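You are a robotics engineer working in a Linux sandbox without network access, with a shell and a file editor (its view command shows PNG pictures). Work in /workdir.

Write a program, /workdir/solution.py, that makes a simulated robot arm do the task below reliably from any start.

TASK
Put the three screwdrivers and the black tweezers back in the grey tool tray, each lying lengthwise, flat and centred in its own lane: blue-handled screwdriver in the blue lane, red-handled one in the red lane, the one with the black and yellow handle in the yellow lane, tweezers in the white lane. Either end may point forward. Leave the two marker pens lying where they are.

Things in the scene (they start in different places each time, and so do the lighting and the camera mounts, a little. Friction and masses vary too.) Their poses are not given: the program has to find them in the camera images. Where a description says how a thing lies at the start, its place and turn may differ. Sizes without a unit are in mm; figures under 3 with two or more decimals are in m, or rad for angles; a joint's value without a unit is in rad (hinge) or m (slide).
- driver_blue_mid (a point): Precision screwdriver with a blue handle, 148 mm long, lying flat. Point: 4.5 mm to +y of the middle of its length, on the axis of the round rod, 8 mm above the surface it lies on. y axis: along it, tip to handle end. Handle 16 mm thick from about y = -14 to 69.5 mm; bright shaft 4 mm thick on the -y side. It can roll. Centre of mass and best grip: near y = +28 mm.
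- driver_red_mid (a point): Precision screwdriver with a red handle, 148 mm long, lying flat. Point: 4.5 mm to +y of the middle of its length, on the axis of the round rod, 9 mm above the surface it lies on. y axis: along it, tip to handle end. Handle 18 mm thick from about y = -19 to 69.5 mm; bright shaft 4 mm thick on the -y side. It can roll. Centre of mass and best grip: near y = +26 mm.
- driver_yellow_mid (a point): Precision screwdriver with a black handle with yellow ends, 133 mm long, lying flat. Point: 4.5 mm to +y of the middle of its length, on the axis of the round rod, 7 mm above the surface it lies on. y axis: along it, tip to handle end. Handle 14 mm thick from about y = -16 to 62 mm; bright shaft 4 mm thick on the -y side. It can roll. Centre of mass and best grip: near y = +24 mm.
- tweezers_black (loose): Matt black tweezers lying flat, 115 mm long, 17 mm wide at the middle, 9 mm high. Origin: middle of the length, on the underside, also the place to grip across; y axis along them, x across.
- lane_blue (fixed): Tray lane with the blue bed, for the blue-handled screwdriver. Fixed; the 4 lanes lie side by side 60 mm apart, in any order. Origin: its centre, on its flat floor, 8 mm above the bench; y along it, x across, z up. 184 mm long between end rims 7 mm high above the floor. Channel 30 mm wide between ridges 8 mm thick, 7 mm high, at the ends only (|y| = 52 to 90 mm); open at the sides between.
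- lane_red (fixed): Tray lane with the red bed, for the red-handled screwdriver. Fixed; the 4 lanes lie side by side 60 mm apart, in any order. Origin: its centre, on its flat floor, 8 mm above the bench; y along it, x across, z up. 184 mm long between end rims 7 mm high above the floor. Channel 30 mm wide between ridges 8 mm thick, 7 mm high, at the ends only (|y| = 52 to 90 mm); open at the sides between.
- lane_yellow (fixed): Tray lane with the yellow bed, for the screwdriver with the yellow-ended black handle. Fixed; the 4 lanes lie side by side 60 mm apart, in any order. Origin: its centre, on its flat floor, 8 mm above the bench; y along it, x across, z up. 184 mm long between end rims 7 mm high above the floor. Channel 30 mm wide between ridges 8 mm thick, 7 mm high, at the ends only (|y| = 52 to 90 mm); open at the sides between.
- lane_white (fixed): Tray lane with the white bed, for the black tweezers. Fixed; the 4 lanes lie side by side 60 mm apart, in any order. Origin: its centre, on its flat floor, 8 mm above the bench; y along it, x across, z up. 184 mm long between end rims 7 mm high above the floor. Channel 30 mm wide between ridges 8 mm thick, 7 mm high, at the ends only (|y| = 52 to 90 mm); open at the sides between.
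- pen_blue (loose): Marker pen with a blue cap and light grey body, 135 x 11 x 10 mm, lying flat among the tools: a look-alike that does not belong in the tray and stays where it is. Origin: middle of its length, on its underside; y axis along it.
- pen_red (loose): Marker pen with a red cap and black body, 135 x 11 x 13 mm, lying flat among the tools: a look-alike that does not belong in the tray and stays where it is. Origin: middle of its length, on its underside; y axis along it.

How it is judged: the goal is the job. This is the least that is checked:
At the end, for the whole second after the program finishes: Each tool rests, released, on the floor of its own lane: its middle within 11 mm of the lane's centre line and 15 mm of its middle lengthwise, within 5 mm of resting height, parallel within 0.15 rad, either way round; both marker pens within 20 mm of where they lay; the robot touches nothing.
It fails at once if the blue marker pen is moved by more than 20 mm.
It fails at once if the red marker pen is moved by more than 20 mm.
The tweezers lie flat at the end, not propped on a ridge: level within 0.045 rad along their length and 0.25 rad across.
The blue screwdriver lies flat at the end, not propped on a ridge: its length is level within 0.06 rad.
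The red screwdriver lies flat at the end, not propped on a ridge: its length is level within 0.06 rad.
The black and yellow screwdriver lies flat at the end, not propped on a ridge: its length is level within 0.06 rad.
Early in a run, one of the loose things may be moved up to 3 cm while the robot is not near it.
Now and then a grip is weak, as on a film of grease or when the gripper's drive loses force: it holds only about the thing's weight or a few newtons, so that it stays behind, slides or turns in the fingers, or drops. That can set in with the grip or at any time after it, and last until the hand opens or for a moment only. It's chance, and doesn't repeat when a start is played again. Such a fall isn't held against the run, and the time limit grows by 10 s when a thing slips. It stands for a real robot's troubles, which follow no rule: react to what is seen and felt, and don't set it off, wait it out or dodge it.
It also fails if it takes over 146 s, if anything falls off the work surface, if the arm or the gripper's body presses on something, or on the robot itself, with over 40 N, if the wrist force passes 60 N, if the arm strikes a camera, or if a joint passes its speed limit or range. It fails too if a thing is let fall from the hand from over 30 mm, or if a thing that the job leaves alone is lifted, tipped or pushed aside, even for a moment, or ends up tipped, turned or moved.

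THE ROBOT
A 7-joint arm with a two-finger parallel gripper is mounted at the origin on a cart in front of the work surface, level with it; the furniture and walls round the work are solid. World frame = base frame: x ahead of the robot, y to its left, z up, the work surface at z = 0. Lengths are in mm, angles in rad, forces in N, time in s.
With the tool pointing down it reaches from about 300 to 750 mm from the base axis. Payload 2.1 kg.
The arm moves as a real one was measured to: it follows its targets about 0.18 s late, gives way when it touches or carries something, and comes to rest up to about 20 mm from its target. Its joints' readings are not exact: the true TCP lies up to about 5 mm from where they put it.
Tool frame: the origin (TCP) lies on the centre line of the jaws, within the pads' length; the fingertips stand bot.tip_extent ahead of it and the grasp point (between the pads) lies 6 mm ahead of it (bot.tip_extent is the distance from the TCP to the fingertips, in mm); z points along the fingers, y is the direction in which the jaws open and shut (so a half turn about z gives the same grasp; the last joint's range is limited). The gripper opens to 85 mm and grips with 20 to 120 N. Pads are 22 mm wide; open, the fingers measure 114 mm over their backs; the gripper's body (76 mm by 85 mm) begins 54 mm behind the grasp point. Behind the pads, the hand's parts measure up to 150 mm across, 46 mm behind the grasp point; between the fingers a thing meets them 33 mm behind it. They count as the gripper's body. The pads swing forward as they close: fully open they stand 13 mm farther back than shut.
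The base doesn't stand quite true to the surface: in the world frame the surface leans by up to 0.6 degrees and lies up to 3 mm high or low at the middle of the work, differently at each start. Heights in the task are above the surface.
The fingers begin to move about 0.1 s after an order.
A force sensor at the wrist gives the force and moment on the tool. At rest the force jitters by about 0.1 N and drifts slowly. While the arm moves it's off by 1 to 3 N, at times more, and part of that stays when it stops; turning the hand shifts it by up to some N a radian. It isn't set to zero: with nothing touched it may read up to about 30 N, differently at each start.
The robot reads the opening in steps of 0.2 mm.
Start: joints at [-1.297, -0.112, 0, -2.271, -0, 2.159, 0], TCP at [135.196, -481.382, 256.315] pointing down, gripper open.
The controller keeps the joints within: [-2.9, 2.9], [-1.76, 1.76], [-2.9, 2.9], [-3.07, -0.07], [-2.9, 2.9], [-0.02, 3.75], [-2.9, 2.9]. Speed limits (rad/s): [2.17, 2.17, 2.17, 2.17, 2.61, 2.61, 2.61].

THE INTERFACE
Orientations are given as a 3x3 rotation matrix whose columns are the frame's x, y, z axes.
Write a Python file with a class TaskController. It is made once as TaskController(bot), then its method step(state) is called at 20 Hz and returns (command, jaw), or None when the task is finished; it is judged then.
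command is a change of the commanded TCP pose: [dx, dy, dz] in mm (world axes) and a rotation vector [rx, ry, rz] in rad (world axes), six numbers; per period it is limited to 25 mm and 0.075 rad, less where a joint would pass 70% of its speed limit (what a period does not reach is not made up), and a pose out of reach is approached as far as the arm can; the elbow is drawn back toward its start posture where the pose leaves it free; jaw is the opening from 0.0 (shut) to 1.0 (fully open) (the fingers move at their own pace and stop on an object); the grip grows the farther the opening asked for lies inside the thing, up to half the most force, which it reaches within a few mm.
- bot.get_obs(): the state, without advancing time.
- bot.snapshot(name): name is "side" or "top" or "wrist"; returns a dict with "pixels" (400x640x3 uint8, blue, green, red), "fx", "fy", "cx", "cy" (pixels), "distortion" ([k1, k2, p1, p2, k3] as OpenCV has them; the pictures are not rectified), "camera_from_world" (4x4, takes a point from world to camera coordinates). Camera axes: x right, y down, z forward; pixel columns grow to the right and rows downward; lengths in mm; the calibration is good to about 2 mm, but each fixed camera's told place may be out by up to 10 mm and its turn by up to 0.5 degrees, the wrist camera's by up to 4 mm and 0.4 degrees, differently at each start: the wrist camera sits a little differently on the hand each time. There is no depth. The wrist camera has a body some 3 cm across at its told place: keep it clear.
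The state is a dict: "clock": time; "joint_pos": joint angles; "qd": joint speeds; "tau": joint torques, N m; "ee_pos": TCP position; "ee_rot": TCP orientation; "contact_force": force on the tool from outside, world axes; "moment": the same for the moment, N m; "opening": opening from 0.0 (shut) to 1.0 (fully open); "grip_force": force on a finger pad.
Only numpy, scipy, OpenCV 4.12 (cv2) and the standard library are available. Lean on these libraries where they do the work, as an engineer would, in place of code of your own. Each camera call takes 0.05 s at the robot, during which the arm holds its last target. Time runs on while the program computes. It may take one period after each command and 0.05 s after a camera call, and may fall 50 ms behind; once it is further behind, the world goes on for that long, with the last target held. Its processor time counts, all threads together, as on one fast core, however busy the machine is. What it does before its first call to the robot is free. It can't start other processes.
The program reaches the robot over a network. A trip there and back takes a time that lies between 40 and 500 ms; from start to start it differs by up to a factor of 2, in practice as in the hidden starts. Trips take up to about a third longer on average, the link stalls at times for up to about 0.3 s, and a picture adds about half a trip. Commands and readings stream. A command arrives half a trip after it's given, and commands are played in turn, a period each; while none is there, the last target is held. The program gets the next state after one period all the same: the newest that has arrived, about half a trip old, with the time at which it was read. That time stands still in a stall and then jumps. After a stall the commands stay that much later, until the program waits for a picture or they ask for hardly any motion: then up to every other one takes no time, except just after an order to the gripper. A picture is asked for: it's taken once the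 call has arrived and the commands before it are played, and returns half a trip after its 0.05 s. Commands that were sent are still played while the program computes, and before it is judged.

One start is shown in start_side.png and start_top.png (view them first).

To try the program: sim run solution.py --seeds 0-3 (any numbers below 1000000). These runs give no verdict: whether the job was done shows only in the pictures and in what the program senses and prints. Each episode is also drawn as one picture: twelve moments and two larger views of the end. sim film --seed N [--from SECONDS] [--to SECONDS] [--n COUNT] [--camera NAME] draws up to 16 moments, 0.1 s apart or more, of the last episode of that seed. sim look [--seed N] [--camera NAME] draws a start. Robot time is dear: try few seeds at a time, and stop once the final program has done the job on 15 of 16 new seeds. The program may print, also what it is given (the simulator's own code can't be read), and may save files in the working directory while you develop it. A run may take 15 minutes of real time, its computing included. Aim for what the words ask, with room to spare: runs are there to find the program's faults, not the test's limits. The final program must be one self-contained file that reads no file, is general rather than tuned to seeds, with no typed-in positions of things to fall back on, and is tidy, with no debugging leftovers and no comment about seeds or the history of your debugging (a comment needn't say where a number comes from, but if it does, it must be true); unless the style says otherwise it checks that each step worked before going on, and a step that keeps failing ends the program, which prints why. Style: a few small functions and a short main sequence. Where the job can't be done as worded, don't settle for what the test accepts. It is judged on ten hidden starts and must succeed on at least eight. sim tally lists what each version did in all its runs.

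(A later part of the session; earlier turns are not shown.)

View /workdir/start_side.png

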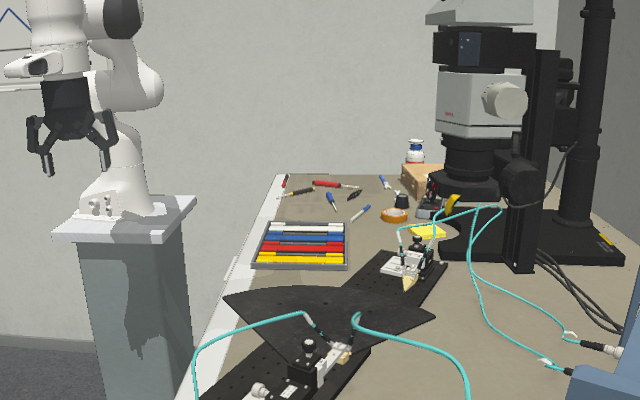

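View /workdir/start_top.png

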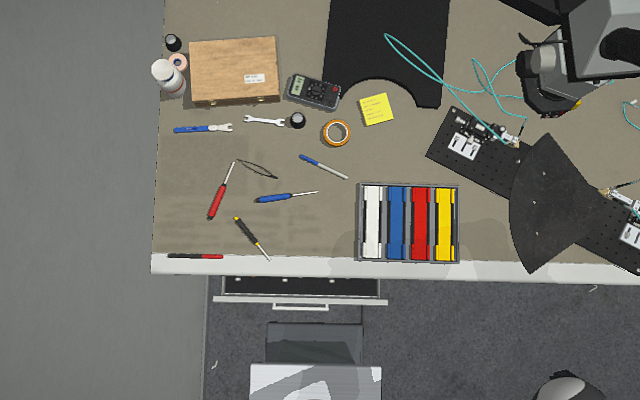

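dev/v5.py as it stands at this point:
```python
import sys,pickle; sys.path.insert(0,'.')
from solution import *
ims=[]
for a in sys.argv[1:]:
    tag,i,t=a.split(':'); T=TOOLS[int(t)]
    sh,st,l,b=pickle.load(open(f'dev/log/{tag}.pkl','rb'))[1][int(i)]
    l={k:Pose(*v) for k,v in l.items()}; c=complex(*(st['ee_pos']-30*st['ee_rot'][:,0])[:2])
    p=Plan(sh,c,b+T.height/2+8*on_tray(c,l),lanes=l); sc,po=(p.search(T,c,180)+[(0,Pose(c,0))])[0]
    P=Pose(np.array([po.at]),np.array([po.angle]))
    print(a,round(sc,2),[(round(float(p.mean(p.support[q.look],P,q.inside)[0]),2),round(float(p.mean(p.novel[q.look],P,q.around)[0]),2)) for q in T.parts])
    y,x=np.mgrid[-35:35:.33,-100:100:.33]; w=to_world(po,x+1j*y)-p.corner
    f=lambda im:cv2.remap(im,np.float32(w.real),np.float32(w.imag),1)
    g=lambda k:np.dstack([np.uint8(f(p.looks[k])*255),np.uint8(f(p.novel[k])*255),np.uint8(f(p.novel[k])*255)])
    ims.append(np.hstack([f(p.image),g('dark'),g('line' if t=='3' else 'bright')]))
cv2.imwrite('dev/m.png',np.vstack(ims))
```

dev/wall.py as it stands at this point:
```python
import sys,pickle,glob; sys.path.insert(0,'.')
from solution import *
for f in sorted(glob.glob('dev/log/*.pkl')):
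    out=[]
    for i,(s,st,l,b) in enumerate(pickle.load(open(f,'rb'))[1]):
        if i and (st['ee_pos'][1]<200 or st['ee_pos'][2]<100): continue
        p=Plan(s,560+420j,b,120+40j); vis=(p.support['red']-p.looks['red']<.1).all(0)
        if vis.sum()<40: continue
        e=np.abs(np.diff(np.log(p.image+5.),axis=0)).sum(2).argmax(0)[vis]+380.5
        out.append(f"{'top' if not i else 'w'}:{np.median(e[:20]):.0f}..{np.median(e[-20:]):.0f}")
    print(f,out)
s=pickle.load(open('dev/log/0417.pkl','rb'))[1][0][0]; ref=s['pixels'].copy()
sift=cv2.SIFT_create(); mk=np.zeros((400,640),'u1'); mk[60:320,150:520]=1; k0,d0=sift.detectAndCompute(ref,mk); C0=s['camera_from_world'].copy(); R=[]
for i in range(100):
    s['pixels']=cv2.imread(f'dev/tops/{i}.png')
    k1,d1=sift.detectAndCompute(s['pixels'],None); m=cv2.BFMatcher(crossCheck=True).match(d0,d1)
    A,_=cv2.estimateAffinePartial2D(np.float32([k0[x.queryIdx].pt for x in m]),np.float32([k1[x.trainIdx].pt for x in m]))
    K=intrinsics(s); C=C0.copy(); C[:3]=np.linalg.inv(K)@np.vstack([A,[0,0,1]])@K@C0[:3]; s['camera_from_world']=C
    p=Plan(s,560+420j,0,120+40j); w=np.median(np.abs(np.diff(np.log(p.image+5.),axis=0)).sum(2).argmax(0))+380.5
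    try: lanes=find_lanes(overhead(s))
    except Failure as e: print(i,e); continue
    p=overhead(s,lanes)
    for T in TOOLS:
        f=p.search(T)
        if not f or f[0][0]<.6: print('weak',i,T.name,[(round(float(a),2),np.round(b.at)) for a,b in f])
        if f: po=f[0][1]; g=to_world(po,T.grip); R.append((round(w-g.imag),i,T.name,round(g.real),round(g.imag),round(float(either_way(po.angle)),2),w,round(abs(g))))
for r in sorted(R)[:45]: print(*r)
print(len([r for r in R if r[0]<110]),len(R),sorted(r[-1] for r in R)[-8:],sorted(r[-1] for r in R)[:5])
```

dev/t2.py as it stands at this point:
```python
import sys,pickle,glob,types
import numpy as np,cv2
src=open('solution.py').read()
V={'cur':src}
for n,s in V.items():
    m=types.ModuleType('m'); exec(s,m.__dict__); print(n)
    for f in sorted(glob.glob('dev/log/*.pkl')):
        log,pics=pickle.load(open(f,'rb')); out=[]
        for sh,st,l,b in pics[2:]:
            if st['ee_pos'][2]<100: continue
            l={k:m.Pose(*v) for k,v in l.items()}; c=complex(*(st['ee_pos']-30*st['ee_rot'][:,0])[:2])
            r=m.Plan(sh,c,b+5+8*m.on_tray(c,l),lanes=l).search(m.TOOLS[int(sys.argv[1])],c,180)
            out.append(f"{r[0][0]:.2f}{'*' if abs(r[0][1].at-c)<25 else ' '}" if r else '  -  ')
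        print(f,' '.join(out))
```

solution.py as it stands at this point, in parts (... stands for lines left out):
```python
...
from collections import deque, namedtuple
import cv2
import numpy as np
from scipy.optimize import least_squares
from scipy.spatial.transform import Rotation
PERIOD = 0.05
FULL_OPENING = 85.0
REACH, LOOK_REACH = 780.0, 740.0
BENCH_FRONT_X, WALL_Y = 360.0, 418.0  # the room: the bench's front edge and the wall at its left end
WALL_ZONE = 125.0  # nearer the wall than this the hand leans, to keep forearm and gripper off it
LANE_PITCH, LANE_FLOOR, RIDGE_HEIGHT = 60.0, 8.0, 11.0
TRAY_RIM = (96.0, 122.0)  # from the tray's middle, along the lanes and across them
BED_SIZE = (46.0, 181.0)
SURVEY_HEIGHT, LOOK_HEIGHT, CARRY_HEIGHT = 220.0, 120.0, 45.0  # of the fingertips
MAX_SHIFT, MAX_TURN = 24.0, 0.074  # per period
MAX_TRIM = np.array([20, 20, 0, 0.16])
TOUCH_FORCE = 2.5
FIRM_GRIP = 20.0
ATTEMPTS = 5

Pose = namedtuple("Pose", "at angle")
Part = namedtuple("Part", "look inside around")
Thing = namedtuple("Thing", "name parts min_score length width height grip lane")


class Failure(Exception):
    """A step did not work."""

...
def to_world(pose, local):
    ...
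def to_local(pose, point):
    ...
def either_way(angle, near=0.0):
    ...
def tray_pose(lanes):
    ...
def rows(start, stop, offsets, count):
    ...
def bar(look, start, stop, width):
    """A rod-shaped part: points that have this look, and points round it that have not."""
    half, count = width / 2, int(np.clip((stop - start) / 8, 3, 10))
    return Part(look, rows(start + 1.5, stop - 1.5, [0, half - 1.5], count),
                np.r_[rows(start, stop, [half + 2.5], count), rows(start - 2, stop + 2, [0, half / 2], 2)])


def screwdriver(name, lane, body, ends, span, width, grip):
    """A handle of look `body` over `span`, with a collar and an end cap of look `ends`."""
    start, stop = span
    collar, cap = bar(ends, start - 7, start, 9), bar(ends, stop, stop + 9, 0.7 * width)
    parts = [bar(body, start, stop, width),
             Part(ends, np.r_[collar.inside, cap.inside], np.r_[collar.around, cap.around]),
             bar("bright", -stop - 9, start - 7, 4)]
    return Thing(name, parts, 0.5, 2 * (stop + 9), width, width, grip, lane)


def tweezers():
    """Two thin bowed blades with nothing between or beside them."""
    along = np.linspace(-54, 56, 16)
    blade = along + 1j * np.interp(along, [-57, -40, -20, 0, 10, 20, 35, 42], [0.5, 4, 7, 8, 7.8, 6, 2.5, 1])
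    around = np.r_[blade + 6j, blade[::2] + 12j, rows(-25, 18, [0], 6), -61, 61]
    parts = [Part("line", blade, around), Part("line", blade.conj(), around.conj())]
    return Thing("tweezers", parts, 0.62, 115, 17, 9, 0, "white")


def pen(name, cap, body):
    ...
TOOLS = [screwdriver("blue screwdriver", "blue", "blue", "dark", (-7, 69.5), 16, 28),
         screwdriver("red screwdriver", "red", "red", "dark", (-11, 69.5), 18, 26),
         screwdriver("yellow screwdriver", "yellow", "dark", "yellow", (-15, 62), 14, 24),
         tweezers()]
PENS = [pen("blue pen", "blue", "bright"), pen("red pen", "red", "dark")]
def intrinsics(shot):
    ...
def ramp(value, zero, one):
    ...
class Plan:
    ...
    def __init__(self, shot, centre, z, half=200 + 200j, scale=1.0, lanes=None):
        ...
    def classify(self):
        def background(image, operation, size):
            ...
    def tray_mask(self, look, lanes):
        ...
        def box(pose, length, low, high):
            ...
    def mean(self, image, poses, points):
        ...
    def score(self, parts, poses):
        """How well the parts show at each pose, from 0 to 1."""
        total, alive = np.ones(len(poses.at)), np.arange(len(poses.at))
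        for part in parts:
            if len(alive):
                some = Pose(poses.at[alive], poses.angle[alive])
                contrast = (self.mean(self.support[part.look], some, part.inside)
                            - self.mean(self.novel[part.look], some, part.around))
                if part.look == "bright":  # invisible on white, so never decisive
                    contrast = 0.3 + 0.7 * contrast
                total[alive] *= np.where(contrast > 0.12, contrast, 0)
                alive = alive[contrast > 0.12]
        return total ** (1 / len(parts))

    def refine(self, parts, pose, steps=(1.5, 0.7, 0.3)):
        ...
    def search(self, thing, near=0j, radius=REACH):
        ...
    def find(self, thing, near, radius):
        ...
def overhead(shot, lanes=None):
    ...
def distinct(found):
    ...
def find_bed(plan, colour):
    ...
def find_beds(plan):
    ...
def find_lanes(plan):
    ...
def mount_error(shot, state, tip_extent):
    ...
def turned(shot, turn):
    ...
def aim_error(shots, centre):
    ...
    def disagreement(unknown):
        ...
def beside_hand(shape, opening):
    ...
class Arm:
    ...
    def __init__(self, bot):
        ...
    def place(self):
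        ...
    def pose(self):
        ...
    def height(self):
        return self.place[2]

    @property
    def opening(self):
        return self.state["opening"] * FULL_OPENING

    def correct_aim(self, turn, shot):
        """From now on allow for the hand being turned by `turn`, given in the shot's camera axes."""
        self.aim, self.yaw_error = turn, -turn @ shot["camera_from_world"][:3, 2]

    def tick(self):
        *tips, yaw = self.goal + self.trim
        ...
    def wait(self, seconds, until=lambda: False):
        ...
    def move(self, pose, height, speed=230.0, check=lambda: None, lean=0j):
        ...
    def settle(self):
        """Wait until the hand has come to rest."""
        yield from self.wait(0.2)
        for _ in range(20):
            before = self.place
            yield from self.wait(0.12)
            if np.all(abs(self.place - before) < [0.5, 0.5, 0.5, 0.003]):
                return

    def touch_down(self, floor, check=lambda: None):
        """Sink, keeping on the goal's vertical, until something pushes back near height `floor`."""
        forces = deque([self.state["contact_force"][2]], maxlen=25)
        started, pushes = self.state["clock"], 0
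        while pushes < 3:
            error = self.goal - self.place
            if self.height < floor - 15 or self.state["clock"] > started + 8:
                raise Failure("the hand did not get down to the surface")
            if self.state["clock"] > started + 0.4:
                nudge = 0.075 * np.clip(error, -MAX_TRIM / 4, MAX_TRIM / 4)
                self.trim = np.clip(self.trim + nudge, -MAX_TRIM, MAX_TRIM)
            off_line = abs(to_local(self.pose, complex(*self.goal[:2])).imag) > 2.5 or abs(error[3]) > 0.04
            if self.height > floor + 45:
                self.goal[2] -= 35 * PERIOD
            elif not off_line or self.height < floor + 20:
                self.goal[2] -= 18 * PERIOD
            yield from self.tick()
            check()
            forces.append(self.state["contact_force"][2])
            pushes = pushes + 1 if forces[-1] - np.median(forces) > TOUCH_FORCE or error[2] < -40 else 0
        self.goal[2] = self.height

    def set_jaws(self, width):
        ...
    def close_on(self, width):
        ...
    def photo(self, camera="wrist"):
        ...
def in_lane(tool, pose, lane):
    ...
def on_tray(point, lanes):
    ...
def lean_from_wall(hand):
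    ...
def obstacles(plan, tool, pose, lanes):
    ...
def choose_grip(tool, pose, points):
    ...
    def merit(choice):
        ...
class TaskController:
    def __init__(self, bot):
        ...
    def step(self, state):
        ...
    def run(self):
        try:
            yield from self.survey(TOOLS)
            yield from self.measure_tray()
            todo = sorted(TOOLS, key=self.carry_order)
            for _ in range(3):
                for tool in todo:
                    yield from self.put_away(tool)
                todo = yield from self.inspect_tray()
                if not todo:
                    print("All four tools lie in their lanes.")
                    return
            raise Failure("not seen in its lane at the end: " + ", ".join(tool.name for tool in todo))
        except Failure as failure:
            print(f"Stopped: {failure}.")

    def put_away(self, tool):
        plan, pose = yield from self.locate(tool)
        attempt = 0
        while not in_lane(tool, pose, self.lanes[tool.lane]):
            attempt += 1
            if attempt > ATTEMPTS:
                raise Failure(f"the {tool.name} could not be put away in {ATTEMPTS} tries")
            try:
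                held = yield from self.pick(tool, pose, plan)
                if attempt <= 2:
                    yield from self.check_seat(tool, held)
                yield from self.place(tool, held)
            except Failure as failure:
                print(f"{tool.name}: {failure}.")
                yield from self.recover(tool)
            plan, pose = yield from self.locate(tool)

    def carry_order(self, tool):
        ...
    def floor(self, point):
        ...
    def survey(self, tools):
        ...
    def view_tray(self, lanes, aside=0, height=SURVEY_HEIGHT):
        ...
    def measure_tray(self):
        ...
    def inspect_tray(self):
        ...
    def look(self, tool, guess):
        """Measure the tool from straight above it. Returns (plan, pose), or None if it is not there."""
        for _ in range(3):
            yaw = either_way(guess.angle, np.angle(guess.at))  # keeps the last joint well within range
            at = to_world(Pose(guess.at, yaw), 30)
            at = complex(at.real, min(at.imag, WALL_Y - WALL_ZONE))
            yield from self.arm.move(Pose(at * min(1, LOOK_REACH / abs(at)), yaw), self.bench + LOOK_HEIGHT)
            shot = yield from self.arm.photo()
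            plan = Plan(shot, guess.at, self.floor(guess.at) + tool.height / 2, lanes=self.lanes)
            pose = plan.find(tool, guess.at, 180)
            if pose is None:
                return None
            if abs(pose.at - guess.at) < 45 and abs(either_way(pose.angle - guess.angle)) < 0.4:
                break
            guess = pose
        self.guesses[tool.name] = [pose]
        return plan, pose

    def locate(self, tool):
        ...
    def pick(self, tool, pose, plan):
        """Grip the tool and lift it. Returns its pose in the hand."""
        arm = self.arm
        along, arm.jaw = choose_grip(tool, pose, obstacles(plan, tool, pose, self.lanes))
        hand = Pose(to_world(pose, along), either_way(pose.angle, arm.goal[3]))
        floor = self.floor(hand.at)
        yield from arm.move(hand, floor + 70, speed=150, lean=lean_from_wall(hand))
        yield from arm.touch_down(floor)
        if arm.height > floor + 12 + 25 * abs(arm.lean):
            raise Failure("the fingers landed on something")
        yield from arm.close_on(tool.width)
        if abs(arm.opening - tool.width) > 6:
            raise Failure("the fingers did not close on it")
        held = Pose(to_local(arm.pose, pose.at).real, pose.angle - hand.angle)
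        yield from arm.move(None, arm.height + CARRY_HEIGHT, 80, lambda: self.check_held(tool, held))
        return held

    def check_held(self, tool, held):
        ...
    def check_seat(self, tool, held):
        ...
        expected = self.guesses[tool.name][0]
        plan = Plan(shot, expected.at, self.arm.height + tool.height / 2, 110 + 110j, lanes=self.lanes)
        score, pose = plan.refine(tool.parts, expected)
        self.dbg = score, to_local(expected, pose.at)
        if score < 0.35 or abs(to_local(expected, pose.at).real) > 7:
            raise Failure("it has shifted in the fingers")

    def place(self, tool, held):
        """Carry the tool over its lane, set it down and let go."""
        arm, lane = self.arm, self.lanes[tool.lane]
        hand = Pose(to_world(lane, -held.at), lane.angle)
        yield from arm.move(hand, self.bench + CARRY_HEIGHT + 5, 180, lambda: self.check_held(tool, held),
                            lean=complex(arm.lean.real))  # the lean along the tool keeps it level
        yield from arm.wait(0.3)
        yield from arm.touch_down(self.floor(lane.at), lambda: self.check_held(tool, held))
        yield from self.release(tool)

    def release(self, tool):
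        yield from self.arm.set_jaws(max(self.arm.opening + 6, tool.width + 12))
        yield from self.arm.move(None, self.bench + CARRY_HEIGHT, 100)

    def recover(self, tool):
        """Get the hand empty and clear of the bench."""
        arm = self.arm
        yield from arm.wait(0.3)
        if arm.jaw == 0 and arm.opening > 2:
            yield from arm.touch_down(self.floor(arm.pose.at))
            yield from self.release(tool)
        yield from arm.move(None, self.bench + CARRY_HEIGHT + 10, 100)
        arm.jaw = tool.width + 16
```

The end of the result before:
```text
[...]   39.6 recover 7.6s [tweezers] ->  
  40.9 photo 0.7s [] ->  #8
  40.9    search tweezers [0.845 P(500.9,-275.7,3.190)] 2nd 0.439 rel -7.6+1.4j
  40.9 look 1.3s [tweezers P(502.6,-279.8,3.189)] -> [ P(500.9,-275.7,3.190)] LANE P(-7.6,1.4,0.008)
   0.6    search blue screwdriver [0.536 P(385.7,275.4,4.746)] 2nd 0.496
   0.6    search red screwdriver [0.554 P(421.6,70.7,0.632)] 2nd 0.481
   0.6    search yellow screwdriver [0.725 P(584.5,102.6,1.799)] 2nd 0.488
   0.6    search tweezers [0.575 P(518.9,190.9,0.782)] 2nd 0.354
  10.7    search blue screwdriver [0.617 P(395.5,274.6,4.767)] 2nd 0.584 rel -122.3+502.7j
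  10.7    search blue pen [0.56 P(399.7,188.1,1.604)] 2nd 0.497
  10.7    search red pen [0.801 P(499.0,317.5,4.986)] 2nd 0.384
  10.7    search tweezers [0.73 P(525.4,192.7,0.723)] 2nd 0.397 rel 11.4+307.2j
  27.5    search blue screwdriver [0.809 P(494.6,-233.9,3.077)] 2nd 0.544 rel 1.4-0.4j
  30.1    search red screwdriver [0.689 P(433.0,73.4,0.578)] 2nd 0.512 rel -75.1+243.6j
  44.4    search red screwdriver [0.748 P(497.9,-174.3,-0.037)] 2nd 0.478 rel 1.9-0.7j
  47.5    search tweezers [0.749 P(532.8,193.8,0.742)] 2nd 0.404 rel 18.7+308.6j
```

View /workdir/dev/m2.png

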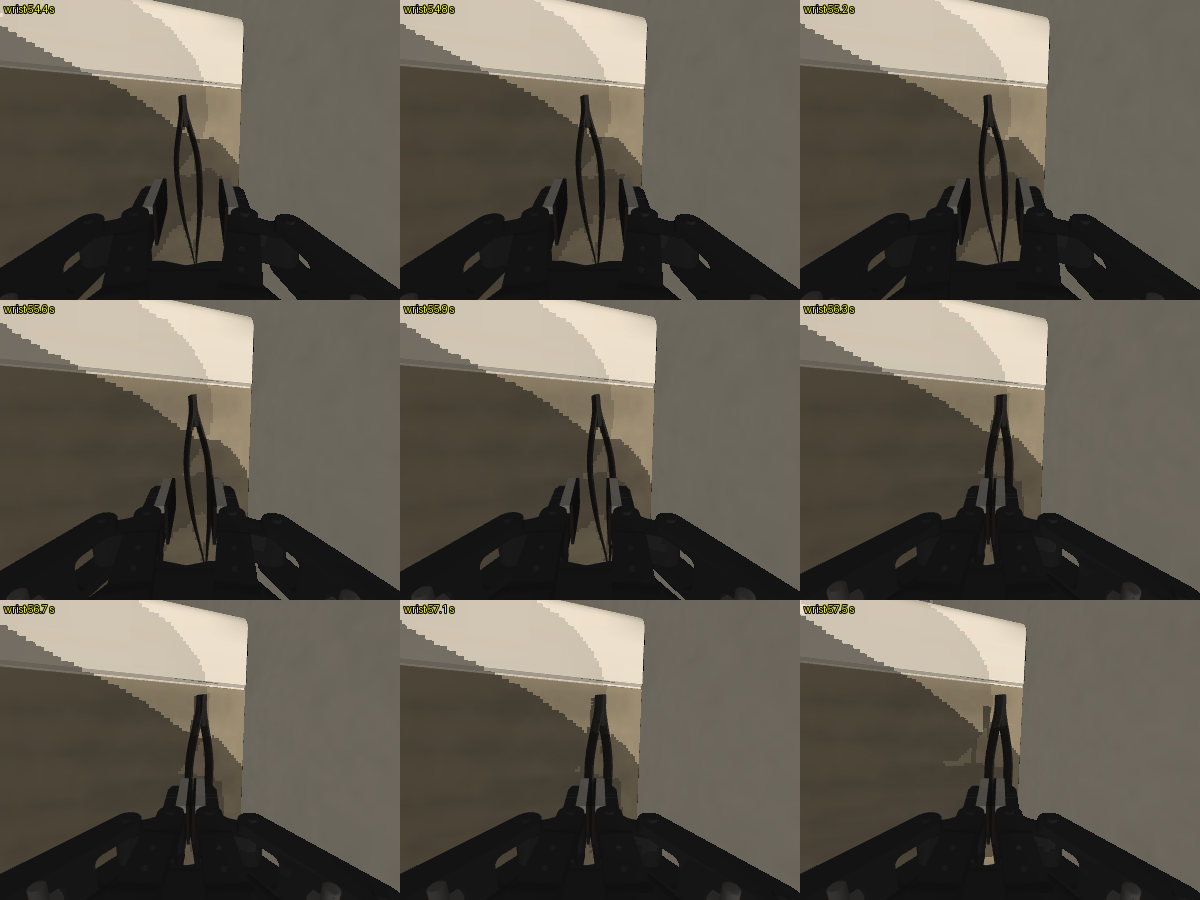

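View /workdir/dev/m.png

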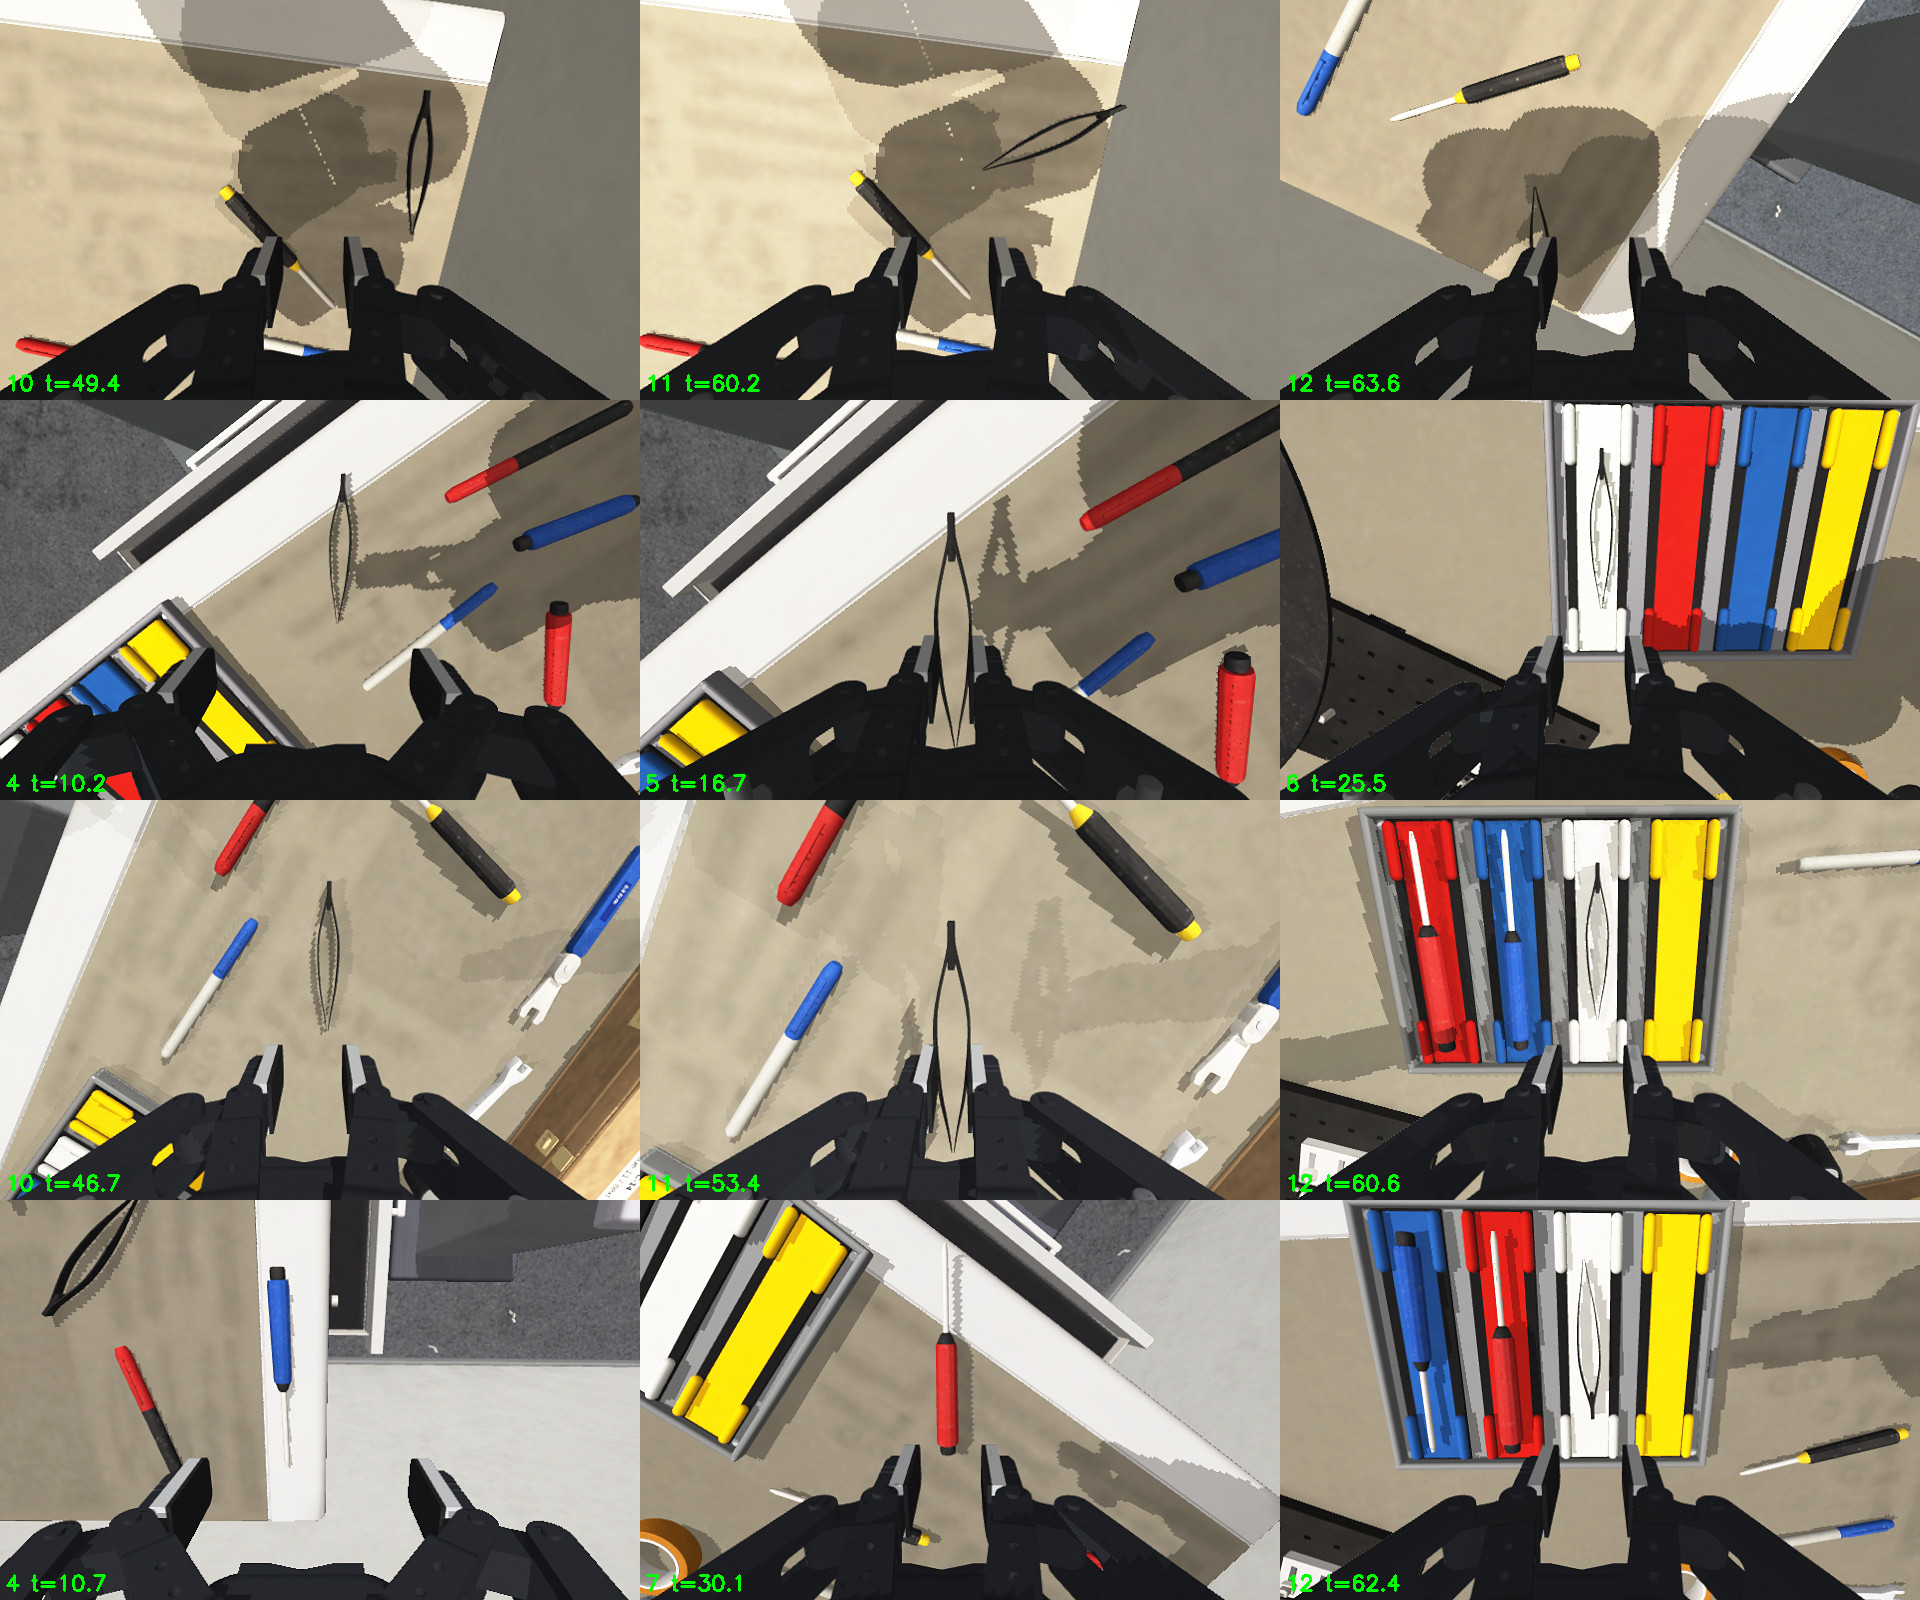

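```bash
cd /workdir; cp solution.py dev/before.py; python3 - <<'E'
s=open('solution.py').read()
def rep(a,b):
    global s
    assert a in s,a
    s=s.replace(a,b)
rep('''    collar, cap = bar(ends, start - 7, start, 9), bar(ends, stop, stop + 9, 0.7 * width)
    parts = [bar(body, start, stop, width),
             Part(ends, np.r_[collar.inside, cap.inside], np.r_[collar.around, cap.around]),
''','''    cap = bar(ends, stop, stop + 9, 0.7 * width)
    cone = start - np.array([1.5, 3.5, 5.5, 1.5 + 3.5j, 3.5 + 2j])
    by_cone = start - np.array([8.5, 8.5 + 3j, 6.5 + 5j, 4 + 7j, -2, -2 + 3j])
    parts = [bar(body, start, stop, width),
             Part(ends, np.r_[cone, cone.conj(), cap.inside], np.r_[by_cone, by_cone.conj(), cap.around]),
''')
rep('with a collar and an end cap','with a conical collar and a cap')
rep('''Part("line", blade.conj(), around.conj())]''','''Part("line", blade.conj(), around.conj()),
             Part("dark", rows(39, 56, [0], 10), np.r_[rows(59, 67, [0], 5), rows(20, 28, [0], 3)], 0.5)]''')
rep('"""Two thin bowed blades with nothing between or beside them."""','"""Two thin bowed blades with nothing between or beside them, joined at one end."""')
rep('Part = namedtuple("Part", "look inside around")','Part = namedtuple("Part", "look inside around unseen", defaults=[0])  # unseen: its score if it does not show')
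rep('bar("bright", -stop - 9, start - 7, 4)]','bar("bright", -stop - 9, start - 7, 4)]')
rep('''rows(start - 2, stop + 2, [0, half / 2], 2)])''','''rows(start - 2, stop + 2, [0, half / 2], 2)],
                0.3 if look == "bright" else 0)  # a bright part does not show on white''')
rep('''                if part.look == "bright":  # invisible on white, so never decisive
                    contrast = 0.3 + 0.7 * contrast
''','''                contrast = part.unseen + (1 - part.unseen) * contrast
''')
rep('''            before = self.place
            yield from self.wait(0.12)
            if np.all(abs(self.place - before) < [0.5, 0.5, 0.5, 0.003]):''','''            before = np.r_[self.place, self.opening]
            yield from self.wait(0.12)
            if np.all(abs(np.r_[self.place, self.opening] - before) < [0.5, 0.5, 0.5, 0.003, 1]):''')
rep("elif not off_line or self.height < floor + 20:","elif not (off_line and floor + 20 < self.height < floor + 35):")
rep('''    def correct_aim(''','''    @property
    def holding(self):
        return self.jaw == 0 and self.opening > 0.5

    def correct_aim(''')
rep('''self.bench + LOOK_HEIGHT)
''','''self.bench + LOOK_HEIGHT)
            self.arm.jaw = FULL_OPENING
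''')
a=s.index("        floor = self.floor(hand.at)\n"); b=s.index("    def place(self, tool")
s=s[:a]+'''        floor, lean = self.floor(hand.at), lean_from_wall(hand)
        if abs(lean.imag) > 0.15:  # the wider the jaws, the higher the upper finger stands
            arm.jaw = min(arm.jaw, tool.width + 10)
        yield from arm.move(hand, floor + 70, speed=150, lean=lean)
        yield from arm.touch_down(floor)
        if arm.height > floor + 12 + 25 * abs(lean):
            raise Failure("the fingers landed on something")
        yield from arm.close_on(tool.width)
        if not arm.holding or arm.opening > tool.width + 5:
            raise Failure("the fingers did not close on it")
        # Leaning far over, the upper finger passes above the tweezers' far blade and takes the near one.
        aside = -np.sign(lean.imag) * (tool.width - arm.opening) / 2 if arm.opening < 3 else 0
        held = Pose(complex(to_local(arm.pose, pose.at).real, aside), pose.angle - hand.angle)
        yield from arm.move(None, arm.height + CARRY_HEIGHT, 80, lambda: self.check_held(tool, held))
        return held

    def check_held(self, tool, held):
        """Make sure the tool is still between the fingers, and keep track of where it would fall."""
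        if not self.arm.holding:
            raise Failure("it slipped out of the fingers")
        hand = self.arm.pose
        self.guesses[tool.name] = [Pose(to_world(hand, held.at), hand.angle + held.angle)]

    def check_seat(self, tool, held, may_regrip):
        """Before carrying, see how the tool sits in the fingers. Returns its pose in the hand."""
        shot = yield from self.arm.photo()
        self.check_held(tool, held)
        expected = self.guesses[tool.name][0]
        height = self.arm.height + tool.height / 2 - 15 * abs(self.arm.lean)
        score, pose = Plan(shot, expected.at, height, 110 + 110j, lanes=self.lanes).refine(tool.parts, expected)
        shift = to_local(self.arm.pose, pose.at).real - held.at.real
        self.dbg = score, shift
        seated = score > 0.35 and abs(shift) < 8
        if may_regrip and self.arm.state["grip_force"] < FIRM_GRIP:
            raise Failure("the grip is weak")
        if may_regrip and not seated:
            raise Failure("it has shifted in the fingers")
        return Pose(held.at + shift * seated, held.angle)

'''+s[b:]
rep("if arm.jaw == 0 and arm.opening > 2:","if arm.holding:")
rep("max(self.arm.opening + 6, tool.width + 12)","self.arm.opening + (14 if self.arm.opening > 3 else 5)")
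rep("def release(self, tool):","def release(self):"); s=s.replace("self.release(tool)","self.release()")
rep('''                if attempt <= 2:
                    yield from self.check_seat(tool, held)
''','''                time_left = TIME_LIMIT - self.arm.state["clock"] - SECONDS_PER_TOOL * tools_after
                held = yield from self.check_seat(tool, held, attempt <= 2 and time_left > 2 * SECONDS_PER_TOOL)
''')
rep("def put_away(self, tool):","def put_away(self, tool, tools_after):")
rep('''                for tool in todo:
                    yield from self.put_away(tool)
''','''                while todo:
                    yield from self.put_away(todo.pop(0), len(todo))
''')
rep("ATTEMPTS = 5\n","ATTEMPTS = 5\nTIME_LIMIT, SECONDS_PER_TOOL = 146.0, 20.0\n")
open('solution.py','w').write(s)
E
cat > dev/t3.py <<'E'
import sys,pickle,glob,types
import numpy as np,cv2
for n in ('dev/before.py','solution.py'):
    m=types.ModuleType('m'); exec(open(n).read(),m.__dict__); print(n)
    for f in sorted(glob.glob('dev/log/*.pkl')):
        log,pics=pickle.load(open(f,'rb')); out=[]
        for sh,st,l,b in pics[4:]:
            l={k:m.Pose(*v) for k,v in l.items()}; c=l['white'].at
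            if st['ee_pos'][2]<100 or abs(complex(*st['ee_pos'][:2])-c)>150: continue
            r=m.Plan(sh,c,b+12.5,lanes=l).search(m.TOOLS[3],c,100)
            if r: out.append(f"{r[0][0]:.2f}"+(f":{m.to_local(l['white'],r[0][1].at).real:.1f}{'+' if np.cos(r[0][1].angle)>0 else '-'}" if abs(r[0][1].at-c)<15 else 'x'))
        print(f,'  '.join(out))
    sh,st,l,b=pickle.load(open('dev/log/2503.pkl','rb'))[1][4]; print([(round(a,2),round(p.angle,1)) for a,p in m.Plan(sh,395+275j,b+8).search(m.TOOLS[0])[:4]])
E
python3 dev/t3.py; OPENBLAS_NUM_THREADS=1 python3 dev/wall.py | grep weak | sed 's/np.complex128//g' | cut -c1-150; python3 dev/v5.py 0417:13:3 1598:12:3 9534:6:3 1598:10:3 9534:4:3
```

View /workdir/dev/m.png

```text
dev/before.py
dev/log/0417.pkl 0.43x  0.42x  0.41x  0.79:-0.6-  0.98:-1.2-
dev/log/1138.pkl 0.41x  0.40x  0.90:2.8-  0.98:4.2-  0.94:4.1-
dev/log/1350.pkl 0.40x  0.39x  0.83:0.7+  0.99:-0.3+  0.92:0.6+
dev/log/1598.pkl 0.40x  0.40x  0.83:-10.2-  0.83:1.0-  0.94:4.6-  0.86:0.8-
dev/log/2277.pkl 0.42x  0.41x  0.85:-4.4-  0.97:0.0-  0.87:-4.0-
dev/log/2503.pkl 0.40x  0.50x  0.80:-0.9+  0.93:-2.8+  0.87:0.6+
dev/log/2615.pkl 0.40x  0.39x  0.86:-1.6+  0.94:-3.0+
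dev/log/2898.pkl 0.44x  0.49x  0.48x  0.85:0.2-  0.96:2.6+
dev/log/3040.pkl 0.41x  0.41x  0.95:1.0+  0.99:-1.7+  0.95:0.0+
dev/log/3240.pkl 0.48x  0.39x  0.40x  0.39x
dev/log/3375.pkl 0.48x  0.39x  0.47x  0.89:0.8-  1.00:4.0-
dev/log/9534.pkl 0.82:-10.4-  0.84:-5.4-  0.95:-4.2-  0.95:-3.6-  0.95:-4.1-
[(np.float64(0.62), np.float64(4.8)), (np.float64(0.59), np.float64(1.6)), (np.float64(0.29), np.float64(1.4)), (np.float64(0.24), np.float64(5.8))]
solution.py
dev/log/0417.pkl 0.54x  0.48x  0.50x  0.84:-0.5-  0.99:-1.1-
dev/log/1138.pkl 0.47x  0.46x  0.93:2.9-  0.99:4.2-  0.96:4.2-
dev/log/1350.pkl 0.46x  0.46x  0.88:-0.1+  0.99:-0.3+  0.94:0.4+
dev/log/1598.pkl 0.46x  0.46x  0.86:-9.6-  0.86:4.1-  0.96:4.8-  0.88:4.4-
dev/log/2277.pkl 0.50x  0.47x  0.86:-3.3-  0.97:0.3-  0.90:-1.1-
dev/log/2503.pkl 0.51x  0.53x  0.86:-1.1+  0.95:-2.8+  0.89:-1.6+
dev/log/2615.pkl 0.47x  0.45x  0.91:-1.6+  0.96:-3.1+
dev/log/2898.pkl 0.54x  0.55x  0.59x  0.88:0.2-  0.95:0.0-
dev/log/3040.pkl 0.47x  0.51x  0.96:0.6+  0.99:-1.6+  0.97:0.0+
dev/log/3240.pkl 0.59x  0.47x  0.46x  0.46x
dev/log/3375.pkl 0.59x  0.47x  0.59x  0.91:3.3-  1.00:4.1-
dev/log/9534.pkl 0.85:-9.6-  0.88:-5.1-  0.96:-4.1-  0.96:-3.6-  0.97:-4.0-
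[(np.float64(0.65), np.float64(4.8)), (np.float64(0.57), np.float64(1.6)), (np.float64(0.33), np.float64(1.4)), (np.float64(0.26), np.float64(5.8))]
weak 8 yellow screwdriver [(0.6, (425+231j)), (0.55, (452+272j))]
weak 17 yellow screwdriver [(0.57, (434+225j)), (0.49, (470+257j))]
weak 25 yellow screwdriver [(0.6, (421+104j)), (0.44, (440+148j)), (0.28, (655-109j)), (0.25, (646-143j)), (0.22, (749-33j)), (0.2, (735-25j)), (0.2, 
weak 44 red screwdriver [(0.55, (419+214j)), (0.52, (461+172j)), (0.39, (561-72j)), (0.37, (412-141j)), (0.36, (411-101j)), (0.36, (417-143j)), (0.35,
weak 63 yellow screwdriver [(0.6, (451+276j)), (0.49, (497+291j)), (0.23, (429-183j)), (0.23, (557-207j)), (0.2, (741-58j))]
weak 82 blue screwdriver [(0.55, (403+233j)), (0.5, (406+297j)), (0.34, (509-145j)), (0.34, (447-153j)), (0.34, (503-147j)), (0.34, (458-153j)), (0.33
weak 86 blue screwdriver [(0.56, (402+278j)), (0.5, (404+215j)), (0.38, (414-209j)), (0.36, (544-215j)), (0.35, (469-243j)), (0.35, (412-237j)), (0.34
weak 86 red screwdriver [(0.6, (436+73j)), (0.48, (485+107j)), (0.35, (568-156j)), (0.34, (543-155j)), (0.34, (417-194j)), (0.34, (514-183j)), (0.34, 
0417:13:3 0.83 [(0.87, 0.12), (0.82, 0.0), (0.88, 0.0)]
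1598:12:3 0.84 [(0.87, 0.04), (0.77, 0.03), (0.97, 0.0)]
9534:6:3 0.87 [(0.79, 0.0), (0.9, 0.0), (0.89, 0.0)]
1598:10:3 0.82 [(0.79, 0.01), (0.77, 0.03), (0.98, 0.05)]
9534:4:3 0.94 [(0.92, 0.0), (0.96, 0.06), (0.99, 0.0)]
```

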